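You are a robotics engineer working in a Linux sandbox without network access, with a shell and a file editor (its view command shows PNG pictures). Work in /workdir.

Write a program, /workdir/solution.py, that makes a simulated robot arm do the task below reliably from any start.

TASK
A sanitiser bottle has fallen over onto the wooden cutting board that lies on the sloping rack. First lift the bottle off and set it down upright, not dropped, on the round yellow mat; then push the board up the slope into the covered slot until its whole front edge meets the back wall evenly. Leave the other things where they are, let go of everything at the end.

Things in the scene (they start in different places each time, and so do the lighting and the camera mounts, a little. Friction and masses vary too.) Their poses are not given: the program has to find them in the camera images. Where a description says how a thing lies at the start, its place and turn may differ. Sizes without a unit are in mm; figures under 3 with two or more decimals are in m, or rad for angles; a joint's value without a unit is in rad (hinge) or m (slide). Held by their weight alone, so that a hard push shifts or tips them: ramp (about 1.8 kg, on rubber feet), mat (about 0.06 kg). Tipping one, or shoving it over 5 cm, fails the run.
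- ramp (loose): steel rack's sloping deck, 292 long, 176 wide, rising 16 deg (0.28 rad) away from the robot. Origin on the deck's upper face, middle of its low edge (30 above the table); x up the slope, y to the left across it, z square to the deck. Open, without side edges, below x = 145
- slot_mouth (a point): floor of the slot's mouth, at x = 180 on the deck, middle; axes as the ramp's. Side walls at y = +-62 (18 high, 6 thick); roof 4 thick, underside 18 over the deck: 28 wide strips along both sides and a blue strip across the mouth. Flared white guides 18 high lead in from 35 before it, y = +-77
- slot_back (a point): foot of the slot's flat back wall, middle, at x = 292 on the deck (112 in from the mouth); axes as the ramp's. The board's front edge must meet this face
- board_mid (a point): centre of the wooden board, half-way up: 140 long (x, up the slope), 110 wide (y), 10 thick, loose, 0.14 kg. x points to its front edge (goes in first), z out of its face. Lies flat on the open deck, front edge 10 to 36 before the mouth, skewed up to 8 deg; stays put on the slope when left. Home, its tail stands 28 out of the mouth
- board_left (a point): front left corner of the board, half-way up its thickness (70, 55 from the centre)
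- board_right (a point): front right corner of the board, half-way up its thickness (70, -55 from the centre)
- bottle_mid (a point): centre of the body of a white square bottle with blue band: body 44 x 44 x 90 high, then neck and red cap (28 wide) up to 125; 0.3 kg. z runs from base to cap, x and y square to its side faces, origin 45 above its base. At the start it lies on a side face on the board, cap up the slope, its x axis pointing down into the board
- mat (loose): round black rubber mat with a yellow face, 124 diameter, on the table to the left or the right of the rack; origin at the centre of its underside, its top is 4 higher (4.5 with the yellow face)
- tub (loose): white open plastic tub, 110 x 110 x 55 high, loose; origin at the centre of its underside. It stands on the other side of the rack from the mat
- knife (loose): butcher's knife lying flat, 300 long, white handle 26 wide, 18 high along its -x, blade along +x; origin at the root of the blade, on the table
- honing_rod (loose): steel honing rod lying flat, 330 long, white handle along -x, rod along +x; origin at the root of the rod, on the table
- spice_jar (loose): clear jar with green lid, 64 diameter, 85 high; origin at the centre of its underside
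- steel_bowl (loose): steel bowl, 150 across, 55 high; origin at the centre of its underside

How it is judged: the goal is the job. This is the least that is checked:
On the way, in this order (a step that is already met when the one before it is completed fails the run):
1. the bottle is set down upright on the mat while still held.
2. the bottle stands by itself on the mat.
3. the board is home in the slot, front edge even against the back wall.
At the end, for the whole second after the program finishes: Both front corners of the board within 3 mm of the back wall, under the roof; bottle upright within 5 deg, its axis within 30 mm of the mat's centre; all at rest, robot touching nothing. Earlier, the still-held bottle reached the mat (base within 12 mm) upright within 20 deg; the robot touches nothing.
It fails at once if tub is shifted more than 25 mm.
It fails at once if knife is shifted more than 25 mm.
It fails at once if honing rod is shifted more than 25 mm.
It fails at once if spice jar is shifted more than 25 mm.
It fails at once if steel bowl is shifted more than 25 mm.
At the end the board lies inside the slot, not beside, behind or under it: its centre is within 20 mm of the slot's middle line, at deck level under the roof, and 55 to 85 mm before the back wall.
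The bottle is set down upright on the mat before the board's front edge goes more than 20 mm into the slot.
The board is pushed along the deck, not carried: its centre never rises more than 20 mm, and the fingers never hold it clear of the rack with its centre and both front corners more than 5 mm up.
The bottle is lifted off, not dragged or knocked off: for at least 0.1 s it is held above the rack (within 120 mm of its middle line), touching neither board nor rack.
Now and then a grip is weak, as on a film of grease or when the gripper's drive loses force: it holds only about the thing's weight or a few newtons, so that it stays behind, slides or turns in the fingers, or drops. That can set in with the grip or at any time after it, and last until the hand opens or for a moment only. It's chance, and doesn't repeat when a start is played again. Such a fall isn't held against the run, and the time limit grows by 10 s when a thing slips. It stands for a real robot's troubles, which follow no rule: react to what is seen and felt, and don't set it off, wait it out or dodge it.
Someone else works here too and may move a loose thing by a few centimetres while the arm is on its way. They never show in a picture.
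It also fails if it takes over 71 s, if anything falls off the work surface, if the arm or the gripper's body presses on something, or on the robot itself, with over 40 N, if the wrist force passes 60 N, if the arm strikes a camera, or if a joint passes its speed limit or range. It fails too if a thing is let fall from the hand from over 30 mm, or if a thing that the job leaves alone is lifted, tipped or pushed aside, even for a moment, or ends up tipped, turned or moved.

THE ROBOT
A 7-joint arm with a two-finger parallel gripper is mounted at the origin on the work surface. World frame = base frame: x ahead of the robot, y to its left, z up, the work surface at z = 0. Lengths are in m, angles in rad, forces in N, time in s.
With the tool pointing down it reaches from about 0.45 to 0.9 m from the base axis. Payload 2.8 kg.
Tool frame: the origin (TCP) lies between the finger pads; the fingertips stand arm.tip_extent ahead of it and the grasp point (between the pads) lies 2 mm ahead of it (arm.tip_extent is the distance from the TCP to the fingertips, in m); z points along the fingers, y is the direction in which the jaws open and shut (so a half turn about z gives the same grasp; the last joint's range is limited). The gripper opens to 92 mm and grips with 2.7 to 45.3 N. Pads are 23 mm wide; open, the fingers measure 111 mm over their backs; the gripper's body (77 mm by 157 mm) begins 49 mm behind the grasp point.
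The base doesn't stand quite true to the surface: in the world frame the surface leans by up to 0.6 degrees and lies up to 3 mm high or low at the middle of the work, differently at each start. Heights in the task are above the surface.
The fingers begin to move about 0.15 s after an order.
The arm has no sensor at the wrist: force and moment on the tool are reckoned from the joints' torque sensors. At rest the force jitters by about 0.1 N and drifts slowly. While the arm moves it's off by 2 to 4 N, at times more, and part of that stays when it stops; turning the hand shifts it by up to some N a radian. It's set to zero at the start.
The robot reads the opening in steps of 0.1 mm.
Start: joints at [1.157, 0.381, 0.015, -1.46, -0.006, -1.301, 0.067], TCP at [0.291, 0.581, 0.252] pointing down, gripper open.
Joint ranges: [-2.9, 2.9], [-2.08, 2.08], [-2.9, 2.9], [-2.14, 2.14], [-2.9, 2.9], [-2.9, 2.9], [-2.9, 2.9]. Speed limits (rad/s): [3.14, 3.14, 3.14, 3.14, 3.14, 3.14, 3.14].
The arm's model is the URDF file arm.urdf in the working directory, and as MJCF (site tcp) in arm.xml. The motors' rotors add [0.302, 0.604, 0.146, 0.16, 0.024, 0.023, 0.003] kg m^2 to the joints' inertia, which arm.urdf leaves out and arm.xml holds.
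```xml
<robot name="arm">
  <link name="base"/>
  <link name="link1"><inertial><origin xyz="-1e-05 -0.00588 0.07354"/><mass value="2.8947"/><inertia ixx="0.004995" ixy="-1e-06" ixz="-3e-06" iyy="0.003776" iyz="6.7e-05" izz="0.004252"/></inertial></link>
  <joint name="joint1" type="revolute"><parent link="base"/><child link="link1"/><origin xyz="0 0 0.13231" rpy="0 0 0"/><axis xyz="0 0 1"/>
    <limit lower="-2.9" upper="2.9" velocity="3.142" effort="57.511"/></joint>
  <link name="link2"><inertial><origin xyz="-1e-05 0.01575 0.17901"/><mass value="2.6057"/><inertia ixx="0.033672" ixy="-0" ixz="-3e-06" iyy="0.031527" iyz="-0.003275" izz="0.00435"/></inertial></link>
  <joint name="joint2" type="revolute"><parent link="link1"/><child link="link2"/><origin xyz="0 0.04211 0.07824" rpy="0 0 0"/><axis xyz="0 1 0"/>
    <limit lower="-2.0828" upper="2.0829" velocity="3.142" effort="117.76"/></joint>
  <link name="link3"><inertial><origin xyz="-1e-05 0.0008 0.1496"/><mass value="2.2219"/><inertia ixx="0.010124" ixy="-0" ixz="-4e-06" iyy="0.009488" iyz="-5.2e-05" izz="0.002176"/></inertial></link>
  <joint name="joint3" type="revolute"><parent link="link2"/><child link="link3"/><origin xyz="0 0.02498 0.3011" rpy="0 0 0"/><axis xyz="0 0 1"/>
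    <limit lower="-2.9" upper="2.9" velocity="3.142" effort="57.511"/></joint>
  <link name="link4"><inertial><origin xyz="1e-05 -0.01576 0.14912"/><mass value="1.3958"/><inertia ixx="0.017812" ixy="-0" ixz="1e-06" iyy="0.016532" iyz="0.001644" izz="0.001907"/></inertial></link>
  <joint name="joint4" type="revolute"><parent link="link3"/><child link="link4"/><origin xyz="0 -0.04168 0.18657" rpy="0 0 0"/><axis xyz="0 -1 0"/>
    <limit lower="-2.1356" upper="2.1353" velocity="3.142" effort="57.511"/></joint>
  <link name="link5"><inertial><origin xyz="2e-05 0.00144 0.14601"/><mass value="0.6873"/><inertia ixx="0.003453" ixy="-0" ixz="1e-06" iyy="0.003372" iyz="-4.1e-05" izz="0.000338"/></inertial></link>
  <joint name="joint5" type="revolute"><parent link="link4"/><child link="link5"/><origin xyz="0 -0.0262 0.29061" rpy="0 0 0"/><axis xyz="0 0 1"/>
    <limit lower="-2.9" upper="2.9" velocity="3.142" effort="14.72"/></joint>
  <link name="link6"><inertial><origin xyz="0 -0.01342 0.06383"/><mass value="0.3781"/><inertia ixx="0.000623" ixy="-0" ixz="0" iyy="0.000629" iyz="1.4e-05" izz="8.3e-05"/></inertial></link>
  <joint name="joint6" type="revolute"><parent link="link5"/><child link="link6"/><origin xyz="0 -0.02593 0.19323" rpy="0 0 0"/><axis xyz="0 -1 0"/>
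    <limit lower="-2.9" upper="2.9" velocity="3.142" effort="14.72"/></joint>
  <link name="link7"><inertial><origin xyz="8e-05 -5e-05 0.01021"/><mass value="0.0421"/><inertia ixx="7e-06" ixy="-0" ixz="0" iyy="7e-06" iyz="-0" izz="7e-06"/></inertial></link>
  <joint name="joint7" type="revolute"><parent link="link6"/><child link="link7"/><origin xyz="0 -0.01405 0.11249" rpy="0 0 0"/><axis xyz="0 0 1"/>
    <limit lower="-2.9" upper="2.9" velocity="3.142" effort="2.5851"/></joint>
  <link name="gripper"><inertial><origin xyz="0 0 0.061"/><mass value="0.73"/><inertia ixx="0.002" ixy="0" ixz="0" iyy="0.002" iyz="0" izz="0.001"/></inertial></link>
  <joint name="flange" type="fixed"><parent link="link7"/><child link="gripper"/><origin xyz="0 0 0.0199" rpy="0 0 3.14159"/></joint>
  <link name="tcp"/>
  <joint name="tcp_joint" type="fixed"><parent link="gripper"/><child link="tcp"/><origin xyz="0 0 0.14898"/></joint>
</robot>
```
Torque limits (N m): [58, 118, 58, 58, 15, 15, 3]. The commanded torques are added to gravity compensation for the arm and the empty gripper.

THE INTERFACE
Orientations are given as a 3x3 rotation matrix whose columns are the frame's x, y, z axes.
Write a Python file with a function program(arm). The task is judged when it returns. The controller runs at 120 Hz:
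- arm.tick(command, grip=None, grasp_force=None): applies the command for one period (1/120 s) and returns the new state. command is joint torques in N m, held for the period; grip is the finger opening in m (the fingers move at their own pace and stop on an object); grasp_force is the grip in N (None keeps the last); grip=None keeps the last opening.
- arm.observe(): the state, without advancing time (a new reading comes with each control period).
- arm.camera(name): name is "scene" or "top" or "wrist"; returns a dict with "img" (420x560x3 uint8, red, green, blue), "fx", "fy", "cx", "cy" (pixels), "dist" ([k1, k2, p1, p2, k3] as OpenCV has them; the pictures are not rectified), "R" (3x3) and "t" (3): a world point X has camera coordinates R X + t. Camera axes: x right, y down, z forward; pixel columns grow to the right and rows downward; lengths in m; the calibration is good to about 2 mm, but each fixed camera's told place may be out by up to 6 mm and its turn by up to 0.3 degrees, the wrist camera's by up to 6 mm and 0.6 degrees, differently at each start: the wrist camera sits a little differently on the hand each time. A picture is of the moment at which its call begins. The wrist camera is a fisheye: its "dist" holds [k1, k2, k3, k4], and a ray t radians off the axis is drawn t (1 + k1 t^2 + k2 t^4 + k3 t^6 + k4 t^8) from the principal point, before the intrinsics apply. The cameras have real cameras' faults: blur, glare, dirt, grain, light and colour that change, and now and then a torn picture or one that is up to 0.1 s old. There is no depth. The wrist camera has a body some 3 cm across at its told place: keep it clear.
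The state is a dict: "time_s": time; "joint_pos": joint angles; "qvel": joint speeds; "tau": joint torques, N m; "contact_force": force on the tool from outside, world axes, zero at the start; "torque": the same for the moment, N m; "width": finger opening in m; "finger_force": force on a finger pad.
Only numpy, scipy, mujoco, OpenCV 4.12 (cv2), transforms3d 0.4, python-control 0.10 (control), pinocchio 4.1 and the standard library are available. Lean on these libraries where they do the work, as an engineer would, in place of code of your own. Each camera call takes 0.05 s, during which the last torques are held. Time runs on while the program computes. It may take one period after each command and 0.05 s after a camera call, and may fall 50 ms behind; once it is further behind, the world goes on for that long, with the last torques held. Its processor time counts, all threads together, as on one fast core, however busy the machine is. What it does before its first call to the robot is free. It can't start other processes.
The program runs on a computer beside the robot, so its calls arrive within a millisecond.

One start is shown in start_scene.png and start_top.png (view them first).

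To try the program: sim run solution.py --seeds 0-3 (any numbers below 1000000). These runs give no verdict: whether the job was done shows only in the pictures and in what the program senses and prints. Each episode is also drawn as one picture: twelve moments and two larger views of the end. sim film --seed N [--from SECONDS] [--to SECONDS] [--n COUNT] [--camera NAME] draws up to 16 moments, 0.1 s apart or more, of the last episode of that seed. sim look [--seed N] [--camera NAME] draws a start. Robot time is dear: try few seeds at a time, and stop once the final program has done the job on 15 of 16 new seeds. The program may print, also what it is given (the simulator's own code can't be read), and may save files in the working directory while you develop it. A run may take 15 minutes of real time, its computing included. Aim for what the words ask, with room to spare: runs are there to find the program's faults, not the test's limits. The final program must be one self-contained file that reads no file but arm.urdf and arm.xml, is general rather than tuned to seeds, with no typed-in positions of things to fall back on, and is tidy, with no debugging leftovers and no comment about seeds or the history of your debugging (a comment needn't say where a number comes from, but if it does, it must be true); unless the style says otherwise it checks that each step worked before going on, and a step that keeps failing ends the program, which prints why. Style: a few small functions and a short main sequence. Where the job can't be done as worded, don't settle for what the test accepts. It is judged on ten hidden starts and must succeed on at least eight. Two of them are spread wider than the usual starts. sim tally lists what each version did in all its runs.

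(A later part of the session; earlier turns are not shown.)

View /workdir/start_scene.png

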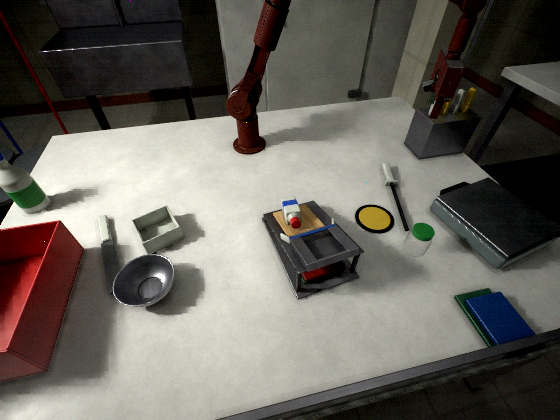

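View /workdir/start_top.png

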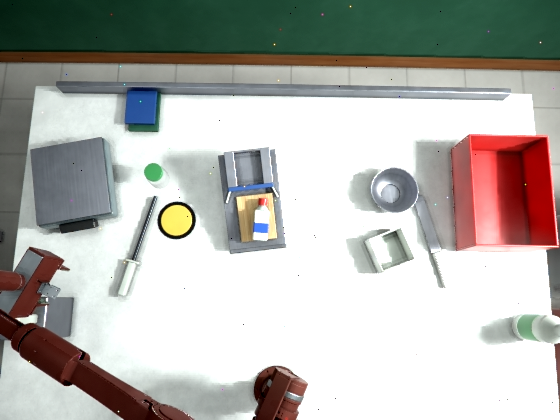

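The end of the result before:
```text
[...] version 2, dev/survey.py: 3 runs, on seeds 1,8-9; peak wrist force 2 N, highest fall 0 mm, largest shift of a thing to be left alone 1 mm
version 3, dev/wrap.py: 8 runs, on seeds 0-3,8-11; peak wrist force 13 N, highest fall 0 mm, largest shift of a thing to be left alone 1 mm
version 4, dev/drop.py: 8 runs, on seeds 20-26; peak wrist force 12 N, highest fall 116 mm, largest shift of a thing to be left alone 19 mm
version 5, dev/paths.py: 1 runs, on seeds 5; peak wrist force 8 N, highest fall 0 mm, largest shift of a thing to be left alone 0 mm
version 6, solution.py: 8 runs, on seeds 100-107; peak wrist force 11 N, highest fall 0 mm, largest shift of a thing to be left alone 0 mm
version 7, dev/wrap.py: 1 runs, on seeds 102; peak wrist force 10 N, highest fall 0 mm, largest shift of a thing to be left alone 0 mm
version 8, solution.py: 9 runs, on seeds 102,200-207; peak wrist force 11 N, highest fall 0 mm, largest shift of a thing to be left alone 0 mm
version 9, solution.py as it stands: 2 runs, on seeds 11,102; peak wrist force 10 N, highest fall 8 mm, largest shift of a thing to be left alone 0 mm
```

```bash
cd /workdir && sed -n 266,556p solution.py
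```

```bash
cd /workdir && sim run dev/wrap.py --seeds 102 2>&1 | tail -20
```

```text
    """The whole table, or the part of it near a pose, as x and y values."""
    return TABLE if T is None else (T[0, 3] + span(0.064, 0.006), T[1, 3] + span(0.064, 0.006))


def find_obstacles(views, mat):
    """The things that stand tall enough to meet the hand, as (centre, radius, height)."""
    found, spots = [], grid(*TABLE, 0.0)
    for parts, radius, height in ((JAR, 0.036, JAR_TOP), (BOWL, 0.075, BOWL_TOP)):
        beside_mat = spots[np.linalg.norm(spots - mat[:3, 3], axis=1) > radius + 0.05]
        nudges = [pose(*shift) for shift in grid(span(0.004, 0.004), span(0.004, 0.004), 0.0)]
        found.append((search(parts, WORLD, beside_mat, nudges, views)[0][:2, 3], radius, height))
    return found


def find_mat(views, last=None):
    guess, _ = search(MAT, WORLD, grid(*around(last), 0.0), [WORLD], views)
    return best_of("mat", [refine(MAT, guess, (0.02, 0.02, 0.002, FIXED, FIXED, FIXED), views)])


def find_free_spot(views, mat):
    """A small shift from the mat's middle that keeps the bottle off anything lying across the mat.
    What any one camera shows to be free is free."""
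    face, shifts = disc(0.042), disc(0.011)
    gaps = np.zeros(len(shifts))
    for view in views:
        pixel = apply(view.T @ mat @ pose(z=MAT_TOP), face) @ view.K.T
        yellow = cv2.remap(view.map("yellow"), np.float32([pixel[:, :2] / pixel[:, 2:]]), None, cv2.INTER_LINEAR)[0]
        if np.median(yellow) > 0.15:
            covered = face[yellow < 0.35 * np.median(yellow)]
            gaps = np.maximum(gaps, cdist(shifts, covered).min(1, initial=0.036))
    return pose(*shifts[np.argmax(gaps - 0.3 * np.linalg.norm(shifts, axis=1))])


def fit_rack_and_board(views, deck, board_xs):
    """Search the given stretch of the deck for the board, then fit the two together."""
    covered = MOUTH - 0.01
    found, _ = search([BOARD], deck, grid(board_xs, span(0.04, 0.005), 0.0),
                      [pose(rz=a) for a in span(0.3, 0.06)], views, covered)
    rack0, board0 = deck @ np.linalg.inv(DECK), np.linalg.inv(deck) @ found
    uncovered = SimpleNamespace(colour=BOARD.colour, need=BOARD.need,
                                edges=BOARD.edges[apply(board0, BOARD.edges[:, 0])[:, 0] < covered])

    def poses(x):
        return rack0 @ pose(*x[:3], rz=x[3]), board0 @ pose(*x[4:6], rz=x[6])

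    def layout(x):
        rack, board = poses(x)
        return [(STRIP, rack @ DECK), (uncovered, rack @ DECK @ board)]

    x, evidence = fit(layout, (0.02, 0.02, 0.002, 0.2, 0.02, 0.02, 0.2), views)
    return poses(x), evidence


def find_rack(views, last=None):
    """The rack's pose, and the board's pose on the deck: before the slot, part way in, or nearly home."""
    mouth = DECK @ pose(x=MOUTH)
    spots = grid(*around(None if last is None else last @ mouth), mouth[2, 3])
    spots = spots[np.abs(spots[:, 1]) < 0.3]       # there is room for the mat and the tub either side
    turns = [pose(rz=a) @ pose(ry=-SLOPE) @ pose(x=-MOUTH) for a in span(0.54, 0.06)]
    deck, _ = search([STRIP], WORLD, spots, turns, views)
    stretches = np.array_split(np.arange(0.05, 0.23, 0.004), 3)
    return best_of("rack and the board", [fit_rack_and_board(views, deck, xs) for xs in stretches], [1.08, 1, 1])


def find_bottle(views, rack, last=None):
    """The bottle: lying on the board, lying or standing on the table, or propped against something."""
    def option(frame, xy, cap_heights, rise, slack):
        turns = [pose(rz=a) @ pose(ry=np.pi / 2 - rise) @ pose(z=-CAP_CENTRE) for a in span(np.pi, np.pi / 12)]
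        guess, score = search(BOTTLE, frame, grid(*xy, cap_heights), turns, views)
        spread = (0.02, 0.02, 0.001 * slack, 0.02 * slack, 0.02 * slack, 0.2)
        return SimpleNamespace(guess=guess, score=score, spread=spread, frame=frame, prior=1 - 0.035 * slack)

    table = around(None if last is None else last @ pose(z=CAP_CENTRE))
    deck = 0.11 + span(0.15, 0.006), span(0.12, 0.006)
    options = [option(rack @ DECK, deck, BOARD_THICKNESS + BOTTLE_WIDTH / 2, 0, 1),
               option(WORLD, table, BOTTLE_WIDTH / 2, 0, 2),
               option(WORLD, table, MAT_TOP / 2 + CAP_CENTRE - BOTTLE_BASE, np.pi / 2, 2)]
    for rise in (0.25, 0.55, -0.25):
        cap_height = max(BOTTLE_WIDTH / 2 * np.cos(rise) + (CAP_CENTRE - BOTTLE_BASE) * np.sin(rise), 0.018)
        options.append(option(WORLD, table, cap_height, rise, 5))
    likely = [o for o in options if o.score > 0.6 * max(other.score for other in options)]
    fits = [refine(BOTTLE, o.guess, o.spread, views, o.frame) for o in likely]
    return best_of("bottle", fits, [o.prior for o in likely])


def find_bottle_shifted(views, last):
    """The bottle, if it has at most been shifted and turned on what it rests on."""
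    spots = last[:3, 3] + grid(span(0.06, 0.006), span(0.06, 0.006), 0.0)
    level = pose(*-last[:3, 3]) @ last
    guess, _ = search(BOTTLE, WORLD, spots, [pose(rz=a) @ level for a in span(0.36, 0.12)], views)
    return best_of("bottle", [refine(BOTTLE, guess, (0.02, 0.02, 0.002, 0.01, 0.01, 0.2), views)])


def find_bottle_held(views, tool, last):
    """The bottle in the tool's frame: between the jaws it can only slide and pivot."""
    spots, turn = grid(span(0.06, 0.005), 0.0, span(0.06, 0.005)), pose(*-last[:3, 3]) @ last
    guesses = [search(BOTTLE, tool, spots, [pose(ry=a) @ turn], views)[0] for a in (0, -0.25, 0.25, -0.5, 0.5, -0.75)]
    spread = (0.02, 0.0005, 0.02, FIXED, 0.2, FIXED)
    fits = [refine(BOTTLE, guess, spread, views, tool) for guess in [tool @ last] + guesses]
    return np.linalg.inv(tool) @ best_of("bottle in the hand", fits, [1.06] + [1.0] * len(guesses))


# ---------------------------------------------------------------- arm

DT = 1 / 120
OPEN, GRIP_FORCE, BOTTLE_WEIGHT = 0.074, 40.0, 2.9
DOWN = pose(rx=np.pi)                                            # tool pointing down, its camera towards +x
COULOMB = np.array([1.15, 3.5, 1.28, 1.95, 0.41, 0.29, 0.05])    # joint friction, as measured on the arm
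VISCOUS = np.array([1.5, 2.2, 1.2, 1.15, 0.6, 0.65, 0.235])
WRIST_BOOST = np.array([0, 0, 0, 0, 0.02, 0.02, 0.003])          # added inertia that stiffens the light joints
KP, KD = np.array([300, 700, 300, 700, 700, 700, 700]), 32.0     # joints 1 and 3 rattle in their play if stiffer

MODEL = mujoco.MjModel.from_xml_path("arm.xml")
MODEL.opt.gravity[:] = 0                                         # the robot compensates its own weight
DATA = mujoco.MjData(MODEL)
LIMIT = MODEL.jnt_range[:, 1] - 0.05
SHOULDER, WRIST = np.array([0, 0, 0.21]), pose(z=-0.281)
MIN_REACH = 0.51                                                 # closer in, the elbow nears its limit


def forward(q):
    """Tool pose and Jacobian."""
    DATA.qpos[:] = q
    mujoco.mj_kinematics(MODEL, DATA)
    mujoco.mj_comPos(MODEL, DATA)
    T, J = np.eye(4), np.zeros((6, 7))
    T[:3, :3], T[:3, 3] = DATA.site_xmat[0].reshape(3, 3), DATA.site_xpos[0]
    mujoco.mj_jacSite(MODEL, DATA, J[:3], J[3:], 0)
    return T, J


def inverse(T, q):
    """Joint angles near q for a tool pose, or None."""
    for _ in range(30):
        q = np.clip(q, -LIMIT, LIMIT)
        here, J = forward(q)
        error = difference(here, T)
        if np.abs(error).max() < 2e-5:
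            return q
        freedom = np.where(np.abs(q) < LIMIT, 1, 0.01) * [1, 1, 0.05, 1, 1, 1, 1]
        step = freedom * (J.T @ np.linalg.solve(J * freedom @ J.T + 1e-6 * np.eye(6), error))
        q = q + step * min(1, 0.4 / np.abs(step).max())
    return None


def posture(T):
    """Comfortable elbow-up joint angles for a tool pose, or None."""
    if reach(T) < MIN_REACH - 0.02:
        return None
    base = bearing(T @ WRIST)
    twist = Rotation.from_matrix((T @ DOWN)[:3, :3]).as_quat()
    spin = (base - 2 * np.arctan2(twist[2], twist[3]) + np.pi) % (2 * np.pi) - np.pi
    solutions = (inverse(T, np.array([base, 0.5, 0, -1.8, 0, bend, spin])) for bend in (-0.85, 0.4))
    return next(filter(comfortable, solutions), None)


def comfortable(q):
    """Away from the joint limits and from a straight wrist, with the elbow not swung far out."""
    return q is not None and (np.abs(q) < LIMIT - 0.04).all() and abs(q[5]) > 0.2 and abs(q[2]) < 0.5


def reach(T):
    """Distance from the shoulder to the wrist."""
    return np.linalg.norm((T @ WRIST)[:3, 3] - SHOULDER)


def line(A, B):
    """Poses from just after A to B, about a centimetre apart."""
    d = difference(A, B)
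    count = 2 + int(np.linalg.norm(d[:3]) / 0.012 + np.linalg.norm(d[3:]) / 0.1)
    level = pose(*-A[:3, 3]) @ A
    return [pose(*A[:3, 3] + s * d[:3], *s * d[3:]) @ level for s in np.linspace(0, 1, count)[1:]]


class Robot:
    """Joint impedance control along planned paths. held: the bottle's pose in the tool's frame."""

    def __init__(self, arm):
        self.arm, self.state = arm, arm.observe()
        self.home = self.q = np.array(self.state["joint_pos"])
        self.force, self.opening, self.held = np.zeros(3), OPEN, None

    @property
    def tool(self):
        return forward(self.state["joint_pos"])[0]

    @property
    def target(self):
        return forward(self.q)[0]

    @property
    def holding(self):
        return self.held is not None and self.state["width"] > 0.015

    def tick(self, v=np.zeros(7), a=np.zeros(7), servo=True):
        """One period. Without servo only the load is carried and friction holds the joints."""
        q = self.state["joint_pos"]
        torque = forward(q)[1][2] * BOTTLE_WEIGHT * self.holding
        if servo:
            correction = KP * (self.q - q) + KD * (v - self.state["qvel"])
            DATA.qvel[:], DATA.qacc[:] = v, a + correction
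            mujoco.mj_inverse(MODEL, DATA)
            friction = 0.9 * COULOMB * np.tanh((v + 3 * (self.q - q)) / 0.01) + VISCOUS * v
            torque = torque + DATA.qfrc_inverse + WRIST_BOOST * correction + friction
        self.state = self.arm.tick(torque, self.opening, GRIP_FORCE)
        self.force += 0.2 * (self.state["contact_force"] - self.force)

    def wait(self, seconds):
        for _ in range(round(seconds / DT)):
            self.tick()
        self.tick(servo=False)

    def follow(self, path, speed, stop=None):
        """Run through joint positions at up to the given tool speed. True if stop() ended it early."""
        path = np.array([self.q, *path])
        places = np.array([forward(q)[0][:3, 3] for q in path])
        cost = np.maximum(np.linalg.norm(np.diff(places, axis=0), axis=1) / speed,
                          np.abs(np.diff(path, axis=0)).max(1) / 1.4) + 1e-4
        ramp = 0.15 + 0.9 * speed
        duration = max(cost.sum(), ramp) + ramp
        t = np.arange(0, duration, DT)
        pace = 1 - np.cos(np.pi * np.minimum(np.minimum(t, duration - t) / ramp, 1))
        qs = CubicSpline(np.r_[0, np.cumsum(cost)] / cost.sum(), path)(np.cumsum(pace) / pace.sum())
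        vs = np.gradient(qs, DT, axis=0)
        start = self.force.copy()
        for self.q, v, a in zip(qs, vs, np.gradient(vs, DT, axis=0)):
            self.tick(v, a)
            if np.linalg.norm(self.force - start) > 28:
                self.q = np.array(self.state["joint_pos"])
                self.wait(0.2)
                raise Failed("the hand ran into something")
            if stop and stop():
                self.wait(0.05)
                return True
        self.wait(0.05)
        return False

    def move(self, *targets, speed=0.2, stop=None):
        """Move the tool along straight lines."""
        path, here = [self.q], self.target
        for target in targets:
            for here in line(here, target):
                path.append(inverse(here, path[-1]))
                if path[-1] is None:
                    raise Failed("the way is out of reach")
        return self.follow(path[1:], speed, stop)

    def feel(self, *targets, speed, force, lag):
        """Move slowly until the tool meets a force or lags behind. True if it did."""
        way = difference(self.target, targets[-1])[:3]
        way /= np.linalg.norm(way)
        felt = []

        def touched():
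            felt.append(-self.force @ way)
            behind = (self.target - self.tool)[:3, 3] @ way
            return behind > lag or (len(felt) > 36 and felt[-1] - np.median(felt[18:][-150:]) > force)

        return self.move(*targets, speed=speed, stop=touched)

    def grip(self, opening):
        self.opening = opening
        self.wait(0.3)
        for _ in range(20):
            width = self.state["width"]
            self.wait(0.06)
            if abs(self.state["width"] - width) < 3e-4:
                break

    def see(self, find):
        """Give find() a view from each camera; pictures can be torn, so it gets three tries."""
        for tries_left in (2, 1, 0):
            self.wait(0.1)
            shots = {name: self.arm.camera(name) for name in ("top", "scene", "wrist")}
            try:
                return find([make_view(*shot) for shot in shots.items()])
            except Failed:
                if not tries_left:
                    raise
            finally:
                self.state = self.arm.observe()


# ---------------------------------------------------------------- keeping clear

TRAVEL_HEIGHT, LOOK_HEIGHT, HOVER = 0.18, 0.22, 0.022
WORK_HALF_WIDTH = 0.48
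FLAT_THINGS = 0.033                            # clears the handles of the knife and the honing rod
BODY_POINTS = np.r_[grid(span(0.0385, 0.0385), span(0.0785, 0.026), [-0.047, -0.08, -0.12]),
                    grid(span(0.04, 0.04), span(0.04, 0.04), [-0.16, -0.2, -0.24, -0.3]),
                    grid([0.07, 0.104], [-0.004, 0.036], [-0.11, -0.15])]            # the last: the camera
```

```text
seed 102: ran (59.71 s, 2.51 s of it while the program computed)
  peaks (forces smoothed over 0.04 s; joint_speed as a share of its limit): {'wrist_N': 10.03, 'joint_speed': 0.51}; upsets: ['mat was moved 26 mm at 13.1 s']
  printed:
    stand_bottle: the bottle cannot be stood up from this grip
    The bottle stands on the mat and the board is home.
    tag 72930
seed 102 drawn, picture: /workdir/pics/film_43_102.png
1 run
```

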